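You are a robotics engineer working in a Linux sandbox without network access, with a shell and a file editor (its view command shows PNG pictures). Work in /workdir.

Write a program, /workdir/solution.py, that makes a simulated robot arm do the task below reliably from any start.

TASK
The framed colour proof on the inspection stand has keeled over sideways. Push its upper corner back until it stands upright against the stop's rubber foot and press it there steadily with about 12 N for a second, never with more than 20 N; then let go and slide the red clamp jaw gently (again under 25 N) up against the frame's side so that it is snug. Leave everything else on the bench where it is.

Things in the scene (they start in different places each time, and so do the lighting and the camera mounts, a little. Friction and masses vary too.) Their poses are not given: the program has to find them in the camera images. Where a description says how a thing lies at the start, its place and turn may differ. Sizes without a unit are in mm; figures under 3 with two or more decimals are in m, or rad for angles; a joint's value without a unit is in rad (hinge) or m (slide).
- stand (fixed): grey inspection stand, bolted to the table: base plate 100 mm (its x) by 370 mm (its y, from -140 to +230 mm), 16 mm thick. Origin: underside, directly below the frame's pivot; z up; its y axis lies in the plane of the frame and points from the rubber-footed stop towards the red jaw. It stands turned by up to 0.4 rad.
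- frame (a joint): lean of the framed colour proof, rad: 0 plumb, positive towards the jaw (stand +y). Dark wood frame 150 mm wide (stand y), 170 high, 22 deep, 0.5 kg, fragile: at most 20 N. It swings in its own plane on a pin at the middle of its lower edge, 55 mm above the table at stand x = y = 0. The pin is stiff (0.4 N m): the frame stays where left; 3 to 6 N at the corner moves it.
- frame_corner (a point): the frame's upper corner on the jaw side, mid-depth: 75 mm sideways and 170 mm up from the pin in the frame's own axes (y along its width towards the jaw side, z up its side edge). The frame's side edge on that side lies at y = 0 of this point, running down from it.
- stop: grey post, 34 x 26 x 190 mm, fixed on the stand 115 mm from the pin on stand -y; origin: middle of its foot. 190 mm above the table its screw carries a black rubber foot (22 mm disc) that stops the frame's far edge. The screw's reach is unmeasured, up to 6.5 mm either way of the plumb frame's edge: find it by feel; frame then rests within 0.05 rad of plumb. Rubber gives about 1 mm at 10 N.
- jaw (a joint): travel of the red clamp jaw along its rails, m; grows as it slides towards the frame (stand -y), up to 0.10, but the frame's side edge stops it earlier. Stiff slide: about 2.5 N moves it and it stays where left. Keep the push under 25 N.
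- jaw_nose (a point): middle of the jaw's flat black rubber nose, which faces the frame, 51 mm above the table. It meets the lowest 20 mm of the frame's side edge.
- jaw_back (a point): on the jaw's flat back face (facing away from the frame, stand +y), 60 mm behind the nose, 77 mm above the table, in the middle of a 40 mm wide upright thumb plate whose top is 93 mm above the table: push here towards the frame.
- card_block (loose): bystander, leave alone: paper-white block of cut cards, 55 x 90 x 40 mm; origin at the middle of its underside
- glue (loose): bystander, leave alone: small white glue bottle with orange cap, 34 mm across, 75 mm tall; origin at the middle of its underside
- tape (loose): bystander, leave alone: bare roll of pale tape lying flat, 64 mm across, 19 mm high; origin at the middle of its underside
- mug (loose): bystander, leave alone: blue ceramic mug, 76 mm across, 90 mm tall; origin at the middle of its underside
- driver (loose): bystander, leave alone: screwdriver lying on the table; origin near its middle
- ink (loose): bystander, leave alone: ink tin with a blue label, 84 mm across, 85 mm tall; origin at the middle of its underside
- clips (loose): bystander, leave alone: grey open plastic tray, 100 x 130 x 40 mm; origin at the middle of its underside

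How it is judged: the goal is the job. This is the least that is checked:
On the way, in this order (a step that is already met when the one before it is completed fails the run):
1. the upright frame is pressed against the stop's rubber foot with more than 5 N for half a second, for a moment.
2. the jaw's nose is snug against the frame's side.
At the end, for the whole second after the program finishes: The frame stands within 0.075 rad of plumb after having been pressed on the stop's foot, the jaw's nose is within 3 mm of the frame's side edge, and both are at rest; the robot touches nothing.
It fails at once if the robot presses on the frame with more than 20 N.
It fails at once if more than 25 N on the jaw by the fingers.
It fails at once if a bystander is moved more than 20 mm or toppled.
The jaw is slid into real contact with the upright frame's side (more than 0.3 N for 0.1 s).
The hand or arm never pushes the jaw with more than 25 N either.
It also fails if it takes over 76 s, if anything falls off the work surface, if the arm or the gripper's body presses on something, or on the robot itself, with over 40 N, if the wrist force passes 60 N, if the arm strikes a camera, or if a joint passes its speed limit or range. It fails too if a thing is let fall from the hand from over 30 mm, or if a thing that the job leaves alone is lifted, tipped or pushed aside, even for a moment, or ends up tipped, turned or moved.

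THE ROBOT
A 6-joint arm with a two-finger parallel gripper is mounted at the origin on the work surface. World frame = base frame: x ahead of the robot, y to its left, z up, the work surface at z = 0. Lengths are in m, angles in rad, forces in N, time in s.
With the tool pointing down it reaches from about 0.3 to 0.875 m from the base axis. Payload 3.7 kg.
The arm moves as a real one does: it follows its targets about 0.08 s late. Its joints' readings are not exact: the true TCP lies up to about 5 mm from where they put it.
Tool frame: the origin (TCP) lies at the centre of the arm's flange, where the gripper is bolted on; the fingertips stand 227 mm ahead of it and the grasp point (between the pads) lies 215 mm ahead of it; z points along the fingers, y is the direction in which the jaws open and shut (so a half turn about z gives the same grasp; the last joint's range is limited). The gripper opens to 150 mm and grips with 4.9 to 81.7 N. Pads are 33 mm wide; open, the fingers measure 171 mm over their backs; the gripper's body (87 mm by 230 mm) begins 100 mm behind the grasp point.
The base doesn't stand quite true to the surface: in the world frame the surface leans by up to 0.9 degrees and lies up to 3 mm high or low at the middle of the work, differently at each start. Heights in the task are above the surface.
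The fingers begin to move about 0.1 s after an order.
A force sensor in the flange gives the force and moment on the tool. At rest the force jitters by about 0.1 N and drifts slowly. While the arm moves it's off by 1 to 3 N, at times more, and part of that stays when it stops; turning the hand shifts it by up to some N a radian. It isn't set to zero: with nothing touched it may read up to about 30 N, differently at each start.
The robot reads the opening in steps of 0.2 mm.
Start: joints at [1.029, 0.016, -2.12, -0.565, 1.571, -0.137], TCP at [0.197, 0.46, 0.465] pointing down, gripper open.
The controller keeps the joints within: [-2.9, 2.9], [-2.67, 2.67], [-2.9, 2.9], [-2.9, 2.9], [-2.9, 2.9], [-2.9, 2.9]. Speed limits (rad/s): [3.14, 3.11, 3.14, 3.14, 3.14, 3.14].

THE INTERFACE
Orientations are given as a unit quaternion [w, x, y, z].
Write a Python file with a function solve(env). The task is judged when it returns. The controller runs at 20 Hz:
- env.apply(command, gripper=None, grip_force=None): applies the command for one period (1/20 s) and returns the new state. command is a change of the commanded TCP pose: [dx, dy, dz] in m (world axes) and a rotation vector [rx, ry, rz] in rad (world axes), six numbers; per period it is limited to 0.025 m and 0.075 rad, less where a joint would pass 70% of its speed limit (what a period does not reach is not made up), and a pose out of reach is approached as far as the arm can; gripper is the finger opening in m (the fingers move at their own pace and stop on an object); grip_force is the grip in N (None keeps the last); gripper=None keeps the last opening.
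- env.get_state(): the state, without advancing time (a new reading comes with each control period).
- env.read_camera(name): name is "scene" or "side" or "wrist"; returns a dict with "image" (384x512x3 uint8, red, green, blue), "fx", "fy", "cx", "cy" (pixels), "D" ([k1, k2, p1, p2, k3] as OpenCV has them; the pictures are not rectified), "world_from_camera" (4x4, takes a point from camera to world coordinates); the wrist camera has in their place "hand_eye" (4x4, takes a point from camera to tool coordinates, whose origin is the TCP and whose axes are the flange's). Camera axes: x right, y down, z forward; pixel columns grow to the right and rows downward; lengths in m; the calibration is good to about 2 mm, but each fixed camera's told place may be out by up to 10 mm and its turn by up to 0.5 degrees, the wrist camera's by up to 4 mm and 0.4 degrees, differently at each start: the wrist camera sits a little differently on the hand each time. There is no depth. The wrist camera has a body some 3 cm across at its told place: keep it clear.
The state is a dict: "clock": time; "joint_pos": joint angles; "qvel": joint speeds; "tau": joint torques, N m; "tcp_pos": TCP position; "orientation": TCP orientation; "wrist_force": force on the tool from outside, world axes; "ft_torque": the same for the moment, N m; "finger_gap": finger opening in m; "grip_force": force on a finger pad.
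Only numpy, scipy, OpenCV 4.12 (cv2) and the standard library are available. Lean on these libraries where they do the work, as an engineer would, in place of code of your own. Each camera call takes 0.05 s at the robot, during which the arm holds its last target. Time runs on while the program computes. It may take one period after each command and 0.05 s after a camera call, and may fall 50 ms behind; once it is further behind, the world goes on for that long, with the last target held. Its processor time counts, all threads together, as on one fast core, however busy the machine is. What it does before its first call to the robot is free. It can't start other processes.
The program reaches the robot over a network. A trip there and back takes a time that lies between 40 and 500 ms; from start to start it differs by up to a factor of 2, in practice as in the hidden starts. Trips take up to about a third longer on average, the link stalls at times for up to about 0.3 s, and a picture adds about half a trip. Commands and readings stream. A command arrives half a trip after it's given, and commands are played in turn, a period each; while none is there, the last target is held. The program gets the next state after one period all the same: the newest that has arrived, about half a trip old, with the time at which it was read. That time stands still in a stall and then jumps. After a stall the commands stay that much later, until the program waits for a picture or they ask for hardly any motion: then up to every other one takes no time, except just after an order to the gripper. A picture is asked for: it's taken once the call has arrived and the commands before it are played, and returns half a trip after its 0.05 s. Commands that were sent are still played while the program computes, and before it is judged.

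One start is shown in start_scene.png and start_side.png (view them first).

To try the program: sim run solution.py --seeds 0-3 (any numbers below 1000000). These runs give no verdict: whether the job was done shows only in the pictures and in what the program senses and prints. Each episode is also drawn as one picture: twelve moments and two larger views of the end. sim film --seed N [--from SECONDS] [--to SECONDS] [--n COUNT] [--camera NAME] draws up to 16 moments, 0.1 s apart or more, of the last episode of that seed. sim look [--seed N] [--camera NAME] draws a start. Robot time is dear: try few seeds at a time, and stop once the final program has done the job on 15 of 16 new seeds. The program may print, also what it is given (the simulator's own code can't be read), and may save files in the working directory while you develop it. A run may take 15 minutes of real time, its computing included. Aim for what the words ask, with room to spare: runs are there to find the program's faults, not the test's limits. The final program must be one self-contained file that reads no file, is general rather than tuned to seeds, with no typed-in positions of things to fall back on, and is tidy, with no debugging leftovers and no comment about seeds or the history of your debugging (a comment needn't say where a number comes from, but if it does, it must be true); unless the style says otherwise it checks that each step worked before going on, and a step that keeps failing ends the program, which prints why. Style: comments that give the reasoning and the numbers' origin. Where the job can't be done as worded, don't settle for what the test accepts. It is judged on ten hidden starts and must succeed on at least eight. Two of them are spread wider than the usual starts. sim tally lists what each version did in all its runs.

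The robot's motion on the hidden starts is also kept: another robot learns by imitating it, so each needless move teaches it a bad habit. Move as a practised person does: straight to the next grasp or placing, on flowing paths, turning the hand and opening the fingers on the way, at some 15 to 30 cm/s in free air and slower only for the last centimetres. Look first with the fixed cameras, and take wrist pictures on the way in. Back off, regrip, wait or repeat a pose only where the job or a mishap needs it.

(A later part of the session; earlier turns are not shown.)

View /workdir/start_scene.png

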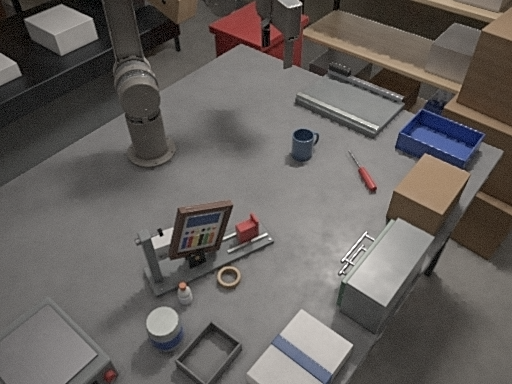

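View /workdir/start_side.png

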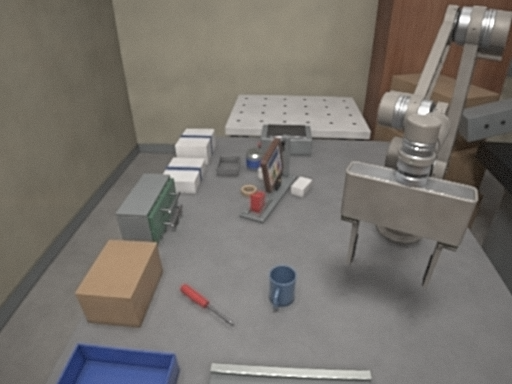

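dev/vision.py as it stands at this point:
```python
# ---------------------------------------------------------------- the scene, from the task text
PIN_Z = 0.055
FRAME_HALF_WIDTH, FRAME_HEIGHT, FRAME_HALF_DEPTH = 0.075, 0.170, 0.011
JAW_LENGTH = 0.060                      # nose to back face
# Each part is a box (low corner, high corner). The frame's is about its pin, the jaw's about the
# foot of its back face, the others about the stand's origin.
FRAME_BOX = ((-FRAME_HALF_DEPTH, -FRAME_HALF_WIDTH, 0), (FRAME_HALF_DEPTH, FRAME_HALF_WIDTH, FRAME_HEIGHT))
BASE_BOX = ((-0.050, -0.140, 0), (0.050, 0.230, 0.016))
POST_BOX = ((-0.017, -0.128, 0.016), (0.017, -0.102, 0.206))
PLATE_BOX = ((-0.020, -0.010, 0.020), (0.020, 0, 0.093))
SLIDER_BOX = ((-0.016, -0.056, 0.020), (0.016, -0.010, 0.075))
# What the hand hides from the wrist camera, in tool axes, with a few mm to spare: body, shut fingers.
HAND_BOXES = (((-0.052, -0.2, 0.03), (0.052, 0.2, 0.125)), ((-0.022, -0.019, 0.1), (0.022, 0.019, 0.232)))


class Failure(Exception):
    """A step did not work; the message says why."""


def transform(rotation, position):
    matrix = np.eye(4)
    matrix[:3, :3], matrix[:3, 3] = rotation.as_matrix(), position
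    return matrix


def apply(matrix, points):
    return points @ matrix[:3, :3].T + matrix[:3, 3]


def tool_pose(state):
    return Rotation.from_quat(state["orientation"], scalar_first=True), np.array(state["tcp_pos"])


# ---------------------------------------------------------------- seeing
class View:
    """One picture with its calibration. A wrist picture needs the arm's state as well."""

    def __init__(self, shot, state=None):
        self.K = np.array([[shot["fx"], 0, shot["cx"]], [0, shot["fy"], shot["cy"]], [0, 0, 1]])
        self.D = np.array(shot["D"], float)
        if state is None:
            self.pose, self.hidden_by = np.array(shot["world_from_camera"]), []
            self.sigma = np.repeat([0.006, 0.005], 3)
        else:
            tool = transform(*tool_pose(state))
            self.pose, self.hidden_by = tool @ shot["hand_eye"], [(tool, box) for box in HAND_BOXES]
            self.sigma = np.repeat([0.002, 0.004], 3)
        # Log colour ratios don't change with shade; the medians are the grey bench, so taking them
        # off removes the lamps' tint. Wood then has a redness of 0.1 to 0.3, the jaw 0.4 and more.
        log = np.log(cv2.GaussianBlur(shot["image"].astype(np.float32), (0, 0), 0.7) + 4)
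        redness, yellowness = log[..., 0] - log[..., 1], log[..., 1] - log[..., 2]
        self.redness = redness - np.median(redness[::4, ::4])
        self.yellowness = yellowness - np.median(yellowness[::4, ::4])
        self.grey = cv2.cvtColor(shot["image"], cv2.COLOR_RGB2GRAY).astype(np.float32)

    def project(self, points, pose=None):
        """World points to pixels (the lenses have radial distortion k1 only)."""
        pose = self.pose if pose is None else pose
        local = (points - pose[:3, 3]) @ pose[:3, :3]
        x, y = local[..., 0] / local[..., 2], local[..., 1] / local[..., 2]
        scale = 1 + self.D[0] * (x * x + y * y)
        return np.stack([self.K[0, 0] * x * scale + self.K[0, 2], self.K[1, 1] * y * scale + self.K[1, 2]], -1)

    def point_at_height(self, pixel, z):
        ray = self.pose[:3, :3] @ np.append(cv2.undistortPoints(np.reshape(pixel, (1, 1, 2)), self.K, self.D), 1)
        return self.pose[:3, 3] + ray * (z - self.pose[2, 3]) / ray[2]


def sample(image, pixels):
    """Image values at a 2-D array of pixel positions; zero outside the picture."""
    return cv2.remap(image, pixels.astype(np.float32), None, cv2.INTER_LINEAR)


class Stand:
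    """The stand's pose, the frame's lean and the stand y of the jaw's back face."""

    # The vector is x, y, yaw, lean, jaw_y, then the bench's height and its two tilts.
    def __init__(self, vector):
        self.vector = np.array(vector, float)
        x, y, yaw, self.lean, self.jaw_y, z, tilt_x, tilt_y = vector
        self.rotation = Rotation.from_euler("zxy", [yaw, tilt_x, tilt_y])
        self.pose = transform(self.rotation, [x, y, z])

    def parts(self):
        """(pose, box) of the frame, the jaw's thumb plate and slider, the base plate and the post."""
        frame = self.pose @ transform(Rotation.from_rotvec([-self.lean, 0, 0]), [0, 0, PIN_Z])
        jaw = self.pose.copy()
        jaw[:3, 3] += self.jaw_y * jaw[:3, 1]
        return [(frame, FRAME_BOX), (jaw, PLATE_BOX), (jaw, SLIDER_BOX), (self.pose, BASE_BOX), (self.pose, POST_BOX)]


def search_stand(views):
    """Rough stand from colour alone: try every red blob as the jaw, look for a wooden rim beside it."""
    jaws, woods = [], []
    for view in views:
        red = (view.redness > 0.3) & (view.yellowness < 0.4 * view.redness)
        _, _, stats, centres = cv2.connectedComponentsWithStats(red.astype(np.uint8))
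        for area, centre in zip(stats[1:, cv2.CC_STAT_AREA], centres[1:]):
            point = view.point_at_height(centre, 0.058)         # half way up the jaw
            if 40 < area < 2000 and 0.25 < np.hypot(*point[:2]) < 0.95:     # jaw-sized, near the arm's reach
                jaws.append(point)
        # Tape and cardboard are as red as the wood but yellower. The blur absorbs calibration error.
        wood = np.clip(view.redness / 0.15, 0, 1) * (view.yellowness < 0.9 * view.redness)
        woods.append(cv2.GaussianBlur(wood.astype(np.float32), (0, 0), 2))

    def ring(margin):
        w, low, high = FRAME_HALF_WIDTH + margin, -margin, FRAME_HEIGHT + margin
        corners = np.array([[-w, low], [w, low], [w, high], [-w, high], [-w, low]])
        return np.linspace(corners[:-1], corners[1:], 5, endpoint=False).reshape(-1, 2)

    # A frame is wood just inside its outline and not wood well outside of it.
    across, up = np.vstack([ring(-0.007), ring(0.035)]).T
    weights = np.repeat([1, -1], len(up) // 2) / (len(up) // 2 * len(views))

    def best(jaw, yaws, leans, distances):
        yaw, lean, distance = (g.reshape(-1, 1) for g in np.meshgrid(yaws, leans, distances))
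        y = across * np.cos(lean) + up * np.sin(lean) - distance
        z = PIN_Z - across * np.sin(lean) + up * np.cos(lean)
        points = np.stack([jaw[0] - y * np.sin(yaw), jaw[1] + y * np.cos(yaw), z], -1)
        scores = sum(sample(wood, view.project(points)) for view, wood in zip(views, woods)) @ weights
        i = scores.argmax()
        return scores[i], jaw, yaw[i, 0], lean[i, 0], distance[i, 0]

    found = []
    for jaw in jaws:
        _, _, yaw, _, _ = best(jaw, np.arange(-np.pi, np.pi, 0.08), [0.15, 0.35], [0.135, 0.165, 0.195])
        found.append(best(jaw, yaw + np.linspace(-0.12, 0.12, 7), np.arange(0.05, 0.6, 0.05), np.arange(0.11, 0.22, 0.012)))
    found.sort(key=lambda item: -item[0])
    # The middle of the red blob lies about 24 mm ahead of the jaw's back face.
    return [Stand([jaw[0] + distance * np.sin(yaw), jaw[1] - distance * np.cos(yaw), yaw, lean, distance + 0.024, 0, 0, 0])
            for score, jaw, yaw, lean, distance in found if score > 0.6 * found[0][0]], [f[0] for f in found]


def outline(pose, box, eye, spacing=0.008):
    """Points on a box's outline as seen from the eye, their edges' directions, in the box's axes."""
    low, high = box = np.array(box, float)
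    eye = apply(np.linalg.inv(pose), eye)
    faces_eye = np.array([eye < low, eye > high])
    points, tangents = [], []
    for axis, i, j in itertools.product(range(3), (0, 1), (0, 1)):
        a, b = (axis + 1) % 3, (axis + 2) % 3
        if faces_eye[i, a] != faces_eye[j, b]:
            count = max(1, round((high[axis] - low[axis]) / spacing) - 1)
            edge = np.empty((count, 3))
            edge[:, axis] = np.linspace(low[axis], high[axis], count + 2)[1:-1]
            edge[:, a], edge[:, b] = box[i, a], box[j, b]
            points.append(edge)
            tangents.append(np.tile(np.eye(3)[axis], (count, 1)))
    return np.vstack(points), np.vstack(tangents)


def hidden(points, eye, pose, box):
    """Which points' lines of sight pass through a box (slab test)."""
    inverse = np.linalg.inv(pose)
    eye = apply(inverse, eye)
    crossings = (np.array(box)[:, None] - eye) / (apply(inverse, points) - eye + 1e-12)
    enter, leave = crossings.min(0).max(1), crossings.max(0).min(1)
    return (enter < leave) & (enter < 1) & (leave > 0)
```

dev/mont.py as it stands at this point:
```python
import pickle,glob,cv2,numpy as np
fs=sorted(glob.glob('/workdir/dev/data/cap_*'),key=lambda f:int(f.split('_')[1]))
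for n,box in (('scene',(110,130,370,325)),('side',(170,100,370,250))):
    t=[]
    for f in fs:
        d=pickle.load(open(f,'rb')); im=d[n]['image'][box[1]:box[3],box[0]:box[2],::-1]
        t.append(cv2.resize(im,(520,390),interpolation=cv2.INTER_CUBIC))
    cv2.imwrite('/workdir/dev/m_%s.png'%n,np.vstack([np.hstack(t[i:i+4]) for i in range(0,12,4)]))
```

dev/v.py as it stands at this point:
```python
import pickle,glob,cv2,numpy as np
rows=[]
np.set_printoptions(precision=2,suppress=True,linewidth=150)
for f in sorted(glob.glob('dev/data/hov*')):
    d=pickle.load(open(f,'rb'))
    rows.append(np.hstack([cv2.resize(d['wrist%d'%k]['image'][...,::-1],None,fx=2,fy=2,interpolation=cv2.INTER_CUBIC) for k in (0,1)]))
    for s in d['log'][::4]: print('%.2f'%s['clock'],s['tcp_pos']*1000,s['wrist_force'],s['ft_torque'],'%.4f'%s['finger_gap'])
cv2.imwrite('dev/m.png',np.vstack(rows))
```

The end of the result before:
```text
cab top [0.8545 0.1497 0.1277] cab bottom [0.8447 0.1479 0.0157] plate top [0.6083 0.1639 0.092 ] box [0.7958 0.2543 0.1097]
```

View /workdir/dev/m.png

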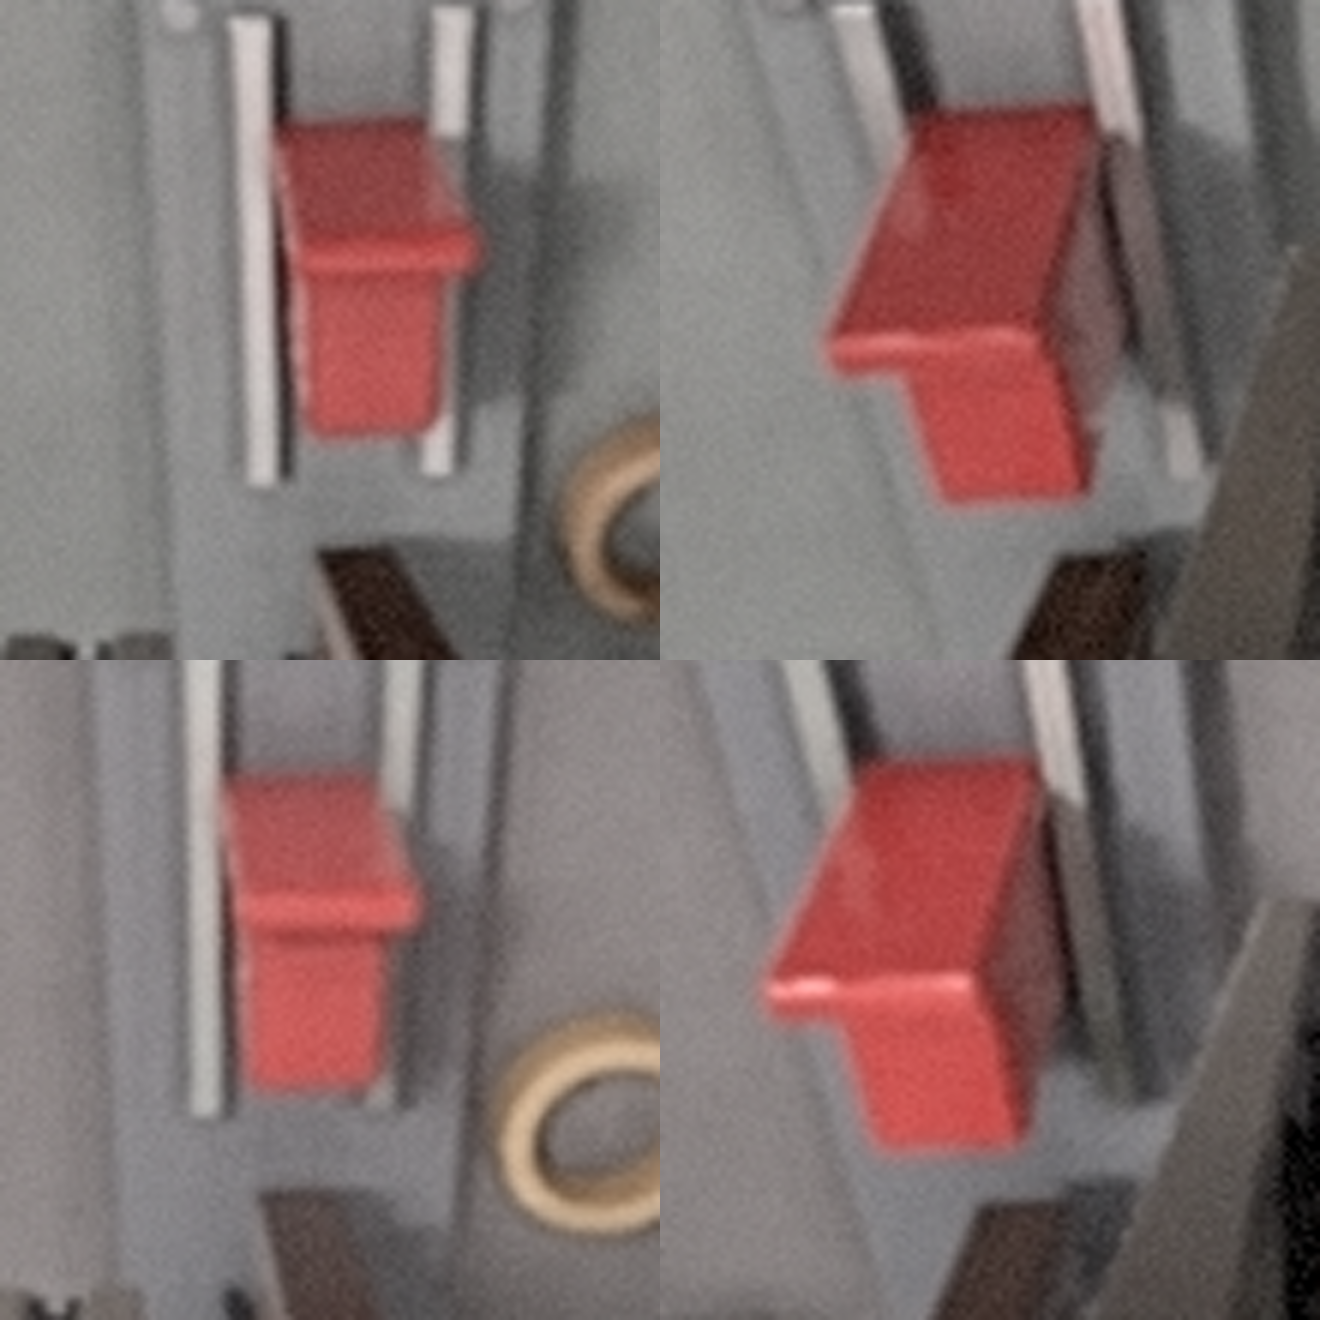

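```bash
cd /workdir; cat > dev/head.py <<'E'
import itertools

import cv2
import numpy as np
from scipy.optimize import least_squares
from scipy.spatial.transform import Rotation

E
python3 - <<'E'
s=open('dev/vision.py').read()
s=s.replace('''BASE_BOX = ((-0.050, -0.140, 0), (0.050, 0.230, 0.016))
POST_BOX = ((-0.017, -0.128, 0.016), (0.017, -0.102, 0.206))
''','').replace(", (self.pose, BASE_BOX), (self.pose, POST_BOX)","")
s+='''

def find_edges(view, camera, parts, reach):
    """Search across the predicted outline, `reach` pixels either way, for the edge in the picture.

    Returns for each part its outline points, the outward normals, the edge pixels found, and the
    number of points that were tried."""
    eye, steps = camera[:3, 3], np.arange(-reach - 2, reach + 2.1, 0.5)
    matches = []
    for k, (pose, box) in enumerate(parts):
        local, tangents = outline(pose, box, eye)
        points = apply(pose, local)
        pixels = view.project(points, camera)
        seen = np.all((pixels > reach) & (pixels < np.array(view.grey.shape[::-1]) - reach), axis=1)
        for other in parts[:k] + parts[k + 1:] + view.hidden_by:
            seen &= ~hidden(points, eye, *other)
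        along = view.project(apply(pose, local + 0.001 * tangents), camera) - pixels
        normals = along[:, ::-1] * [1, -1] / np.linalg.norm(along, axis=1, keepdims=True)
        outward = pixels - view.project(apply(pose, np.mean(box, 0)), camera)
        normals *= np.sign((normals * outward).sum(1, keepdims=True))
        lines = pixels[:, None] + steps[:, None] * normals[:, None]
        # Redness falls across the outline, but colour is smeared over some pixels; the sharp step
        # in brightness near that fall says exactly where.
        redness, grey = sample(view.redness, lines), sample(view.grey, lines)
        fall = np.maximum(redness[:, :-8] - redness[:, 8:], 0)
        step = np.abs(grey[:, 2:-6] - grey[:, 6:-2])
        score = fall * (step + 5)
        index = score.argmax(1)
        good = seen & (fall[np.arange(len(index)), index] > 0.04) & (index > 0) & (index < score.shape[1] - 1)
        found = pixels + steps[index + 4, None] * normals
        matches.append((local[good], normals[good], found[good], seen.sum()))
    return matches


def fit_stand(views, stand, reaches):
    """Fit the boxes' outlines to the pictures, letting each camera shift within its told error.

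    Returns the stand and, for each view, the share of the frame's and of the jaw's outline found."""
    sigma = np.concatenate([[1, 1, 1, 1, 1, 0.004, 0.008, 0.008]] + [view.sigma for view in views])
    mean = np.concatenate([stand.vector[:5], np.zeros(len(sigma) - 5)])

    def unpack(x):
        cameras = []
        for view, error in zip(views, x[8:].reshape(-1, 6)):
            camera = view.pose.copy()
            camera[:3, :3] = cv2.Rodrigues(error[3:])[0] @ camera[:3, :3]
            camera[:3, 3] += error[:3]
            cameras.append(camera)
        return Stand(x[:8]).parts(), cameras

    def misses(x):
        parts, cameras = unpack(x)
        return [[((view.project(apply(pose, local), camera) - found) * normals).sum(1)
                 for (pose, _), (local, normals, found, _) in zip(parts, per_part)]
                for view, camera, per_part in zip(views, cameras, matches)]

    def residuals(x):
        # Neighbouring edge points share their errors, so each counts as good to 2 pixels only;
        # the arctangent keeps wrong matches from pulling.
        edges = np.concatenate(sum(misses(x), []))
        return np.concatenate([np.arctan(edges / (0.4 * reach)) * 0.2 * reach, (x - mean) / sigma])

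    x = np.concatenate([stand.vector, np.zeros(6 * len(views))])
    for reach in reaches:
        parts, cameras = unpack(x)
        matches = [find_edges(view, camera, parts, reach) for view, camera in zip(views, cameras)]
        x = least_squares(residuals, x, x_scale=np.minimum(sigma, 0.01), method="lm", max_nfev=3).x
    shares = []
    for per_part, errors in zip(matches, misses(x)):
        hits, tried = [(np.abs(e) < 1.5).sum() for e in errors], [m[3] for m in per_part]
        shares.append([hits[0] / max(tried[0], 1), sum(hits[1:]) / max(sum(tried[1:]), 1)])
    return Stand(x[:8]), np.array(shares), unpack(x)[1],matches,x
'''
s=s.replace("PLATE_BOX = ((-0.020, -0.010, 0.020)","PLATE_BOX = ((-0.020, -0.008, 0.018)").replace("((-0.016, -0.056, 0.020), (0.016, -0.010, 0.075))","((-0.017, -0.056, 0.018), (0.017, -0.008, 0.075))")
open('dev/vision.py','w').write(s)
E
cat > dev/tv.py <<'E'
import pickle,glob,time
exec(open('dev/head.py').read()+open('dev/vision.py').read())
np.set_printoptions(precision=4,suppress=True,linewidth=170)
def draw(view,img,cam,st,m,half=55,Z=5):
    c=view.project(apply(st.pose,np.array([0,.07,.11])),cam); x0,y0=(c-half).astype(int)
    im=cv2.resize(cv2.getRectSubPix(np.ascontiguousarray(img[...,::-1]),(2*half,2*half),(x0+half-.5,y0+half-.5)),None,fx=Z,fy=Z,interpolation=cv2.INTER_CUBIC)
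    f=lambda u:tuple(np.rint((u-[x0,y0]+.5)*Z-.5).astype(int))
    for (pose,box),mm in zip(st.parts(),m):
        for u in view.project(apply(pose,outline(pose,box,cam[:3,3],.004)[0]),cam): cv2.circle(im,f(u),1,(0,255,0),-1)
        for u in mm[2]: cv2.circle(im,f(u),1,(255,255,0),-1)
    return cv2.resize(im,(500,500))
if __name__=='__main__':
  T=[]
  for f in sorted(glob.glob('dev/data/cap_*'),key=lambda f:int(f.split('_')[1])):
    d=pickle.load(open(f,'rb')); t=time.process_time(); V=[View(d['scene']),View(d['side'])]
    c,sc=search_stand(V); t1=time.process_time()
    st,sh,cams,m,x=fit_stand(V,c[0],[7,5,3]); print(c[0].vector[:5],st.vector[:6],sh.ravel().round(2),np.round(sc,2),'%.2f %.2f'%(t1-t,time.process_time()-t1))
    T+=[draw(V[i],d[n]['image'],cams[i],st,m[i]) for i,n in enumerate(('scene','side'))]
  cv2.imwrite('dev/m.png',np.vstack([np.hstack(T[i:i+4]) for i in range(0,16,4)]))
  T=[]
  for f in sorted(glob.glob('dev/data/hov*')):
    d=pickle.load(open(f,'rb')); V=[View(d['scene']),View(d['side'])]
    st=fit_stand(V,search_stand(V)[0][0],[7,5,3])[0]; print(st.vector)
    for k in (0,1):
        t=time.process_time();W=V+[View(d['wrist%d'%k],d['st%d'%k])]
        s2,sh,cams,m,x=fit_stand(W,st,[12,8,5,3]); print(s2.vector,sh.ravel().round(2),x[-6:],time.process_time()-t)
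        T.append(cv2.resize(draw(W[2],d['wrist%d'%k]['image'],cams[2],s2,m[2],half=100),(900,900)))
  cv2.imwrite('dev/m2.png',np.vstack([np.hstack(T[:2]),np.hstack(T[2:])]))
E
OMP_NUM_THREADS=1 OPENBLAS_NUM_THREADS=1 python3 dev/tv.py
```

View /workdir/dev/m.png

View /workdir/dev/m2.png

```text
[ 0.5538 -0.0047 -0.3816  0.35    0.194 ] [ 0.5538 -0.011  -0.3814  0.3759  0.1919 -0.0007] [0.9  0.89 0.89 0.65] [0.48 0.46 0.31 0.29 0.26 0.25 0.18 0.16 0.06] 0.13 0.17
[ 0.5656 -0.0266  0.3784  0.5     0.206 ] [ 0.5601 -0.017   0.3537  0.2489  0.1791 -0.0015] [0.68 1.   0.84 0.67] [0.31 0.3  0.22 0.2  0.16 0.13 0.05] 0.10 0.16
[ 0.5909 -0.0808  0.0184  0.4     0.194 ] [ 0.5941 -0.0801  0.0896  0.3948  0.1818 -0.0005] [0.78 1.   0.9  0.65] [0.41 0.34 0.24 0.14 0.13 0.09 0.05] 0.10 0.17
[ 0.5711 -0.0745  0.0584  0.25    0.194 ] [ 0.5658 -0.0613  0.0667  0.1829  0.1914 -0.0006] [0.75 0.94 0.69 0.71] [0.45 0.42 0.25 0.17 0.15 0.14 0.08] 0.10 0.23
[ 0.6272 -0.0781 -0.3416  0.35    0.194 ] [ 0.6281 -0.0736 -0.3325  0.3401  0.1851 -0.0003] [0.88 0.83 0.71 0.63] [0.44 0.44 0.29 0.24 0.17 0.16 0.15 0.15] 0.12 0.23
[ 0.5031  0.0025 -0.1016  0.4     0.182 ] [ 0.4988  0.0041 -0.1036  0.4028  0.1873  0.    ] [0.82 0.97 0.56 0.67] [0.39 0.38 0.21 0.2  0.16 0.13 0.09] 0.10 0.23
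[ 0.6504 -0.0888 -0.2216  0.3     0.194 ] [ 0.6512 -0.0696 -0.167   0.1797  0.1961 -0.0023] [0.98 0.83 0.85 0.65] [0.52 0.5  0.24 0.18 0.16 0.12 0.08] 0.11 0.23
[0.5352 0.0219 0.2984 0.55   0.218 ] [ 0.5283  0.0416  0.2506  0.3963  0.1949 -0.0007] [0.74 0.75 0.64 0.71] [0.31 0.29 0.25 0.22 0.19 0.18 0.06] 0.10 0.23
[ 0.5029  0.0876 -0.2616  0.25    0.206 ] [ 0.5042  0.0817 -0.2088  0.2422  0.2111  0.0007] [0.92 0.89 0.78 0.67] [0.57 0.56 0.29 0.27 0.21 0.05] 0.09 0.21
[ 0.5119 -0.1697 -0.3016  0.3     0.194 ] [ 0.5098 -0.164  -0.274   0.2981  0.1893 -0.001 ] [0.91 0.83 0.45 0.67] [0.3  0.3  0.24 0.24 0.21 0.15 0.07] 0.07 0.13
[0.4974 0.015  0.1784 0.3    0.206 ] [ 0.4977  0.0192  0.2254  0.3499  0.1809 -0.0018] [0.82 1.   0.72 0.78] [0.42 0.39 0.27 0.23 0.23 0.21 0.05] 0.09 0.13
[ 0.4023 -0.1531 -0.3816  0.15    0.194 ] [ 0.4005 -0.1514 -0.3755  0.2125  0.2054 -0.001 ] [0.89 0.86 0.66 0.65] [0.43 0.42 0.25 0.2  0.18 0.15 0.06] 0.08 0.13
[ 0.5538 -0.011  -0.3814  0.3759  0.1919 -0.0007  0.0011  0.0022]
[ 0.5534 -0.0147 -0.384   0.3747  0.1906  0.0009  0.0035  0.0026] [0.91 0.89 0.88 0.65 0.   0.86] [ 0.0001  0.0003 -0.0005  0.0006 -0.0003  0.0002] 0.47206321699999965
[ 0.5536 -0.0167 -0.3821  0.3756  0.1912  0.      0.0014  0.0023] [0.91 0.89 0.88 0.65 0.   0.83] [ 0.0001  0.0005 -0.0002  0.0007 -0.0003 -0.0002] 0.5175726090000001
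[ 0.5601 -0.017   0.3537  0.2489  0.1791 -0.0015 -0.0023  0.0046]
[ 0.5496 -0.0149  0.3538  0.2491  0.1789 -0.0018 -0.0012  0.0064] [0.69 1.   0.88 0.67 0.   0.78] [ 0.001   0.0001 -0.0001 -0.0001 -0.0017  0.0011] 0.5253762159999997
[ 0.5572 -0.0131  0.3583  0.2446  0.1793 -0.0021 -0.0021  0.005 ] [0.69 1.   0.87 0.64 0.   0.67] [ 0.0003 -0.0002  0.0001 -0.0003 -0.0004  0.0003] 0.5225772429999997
```

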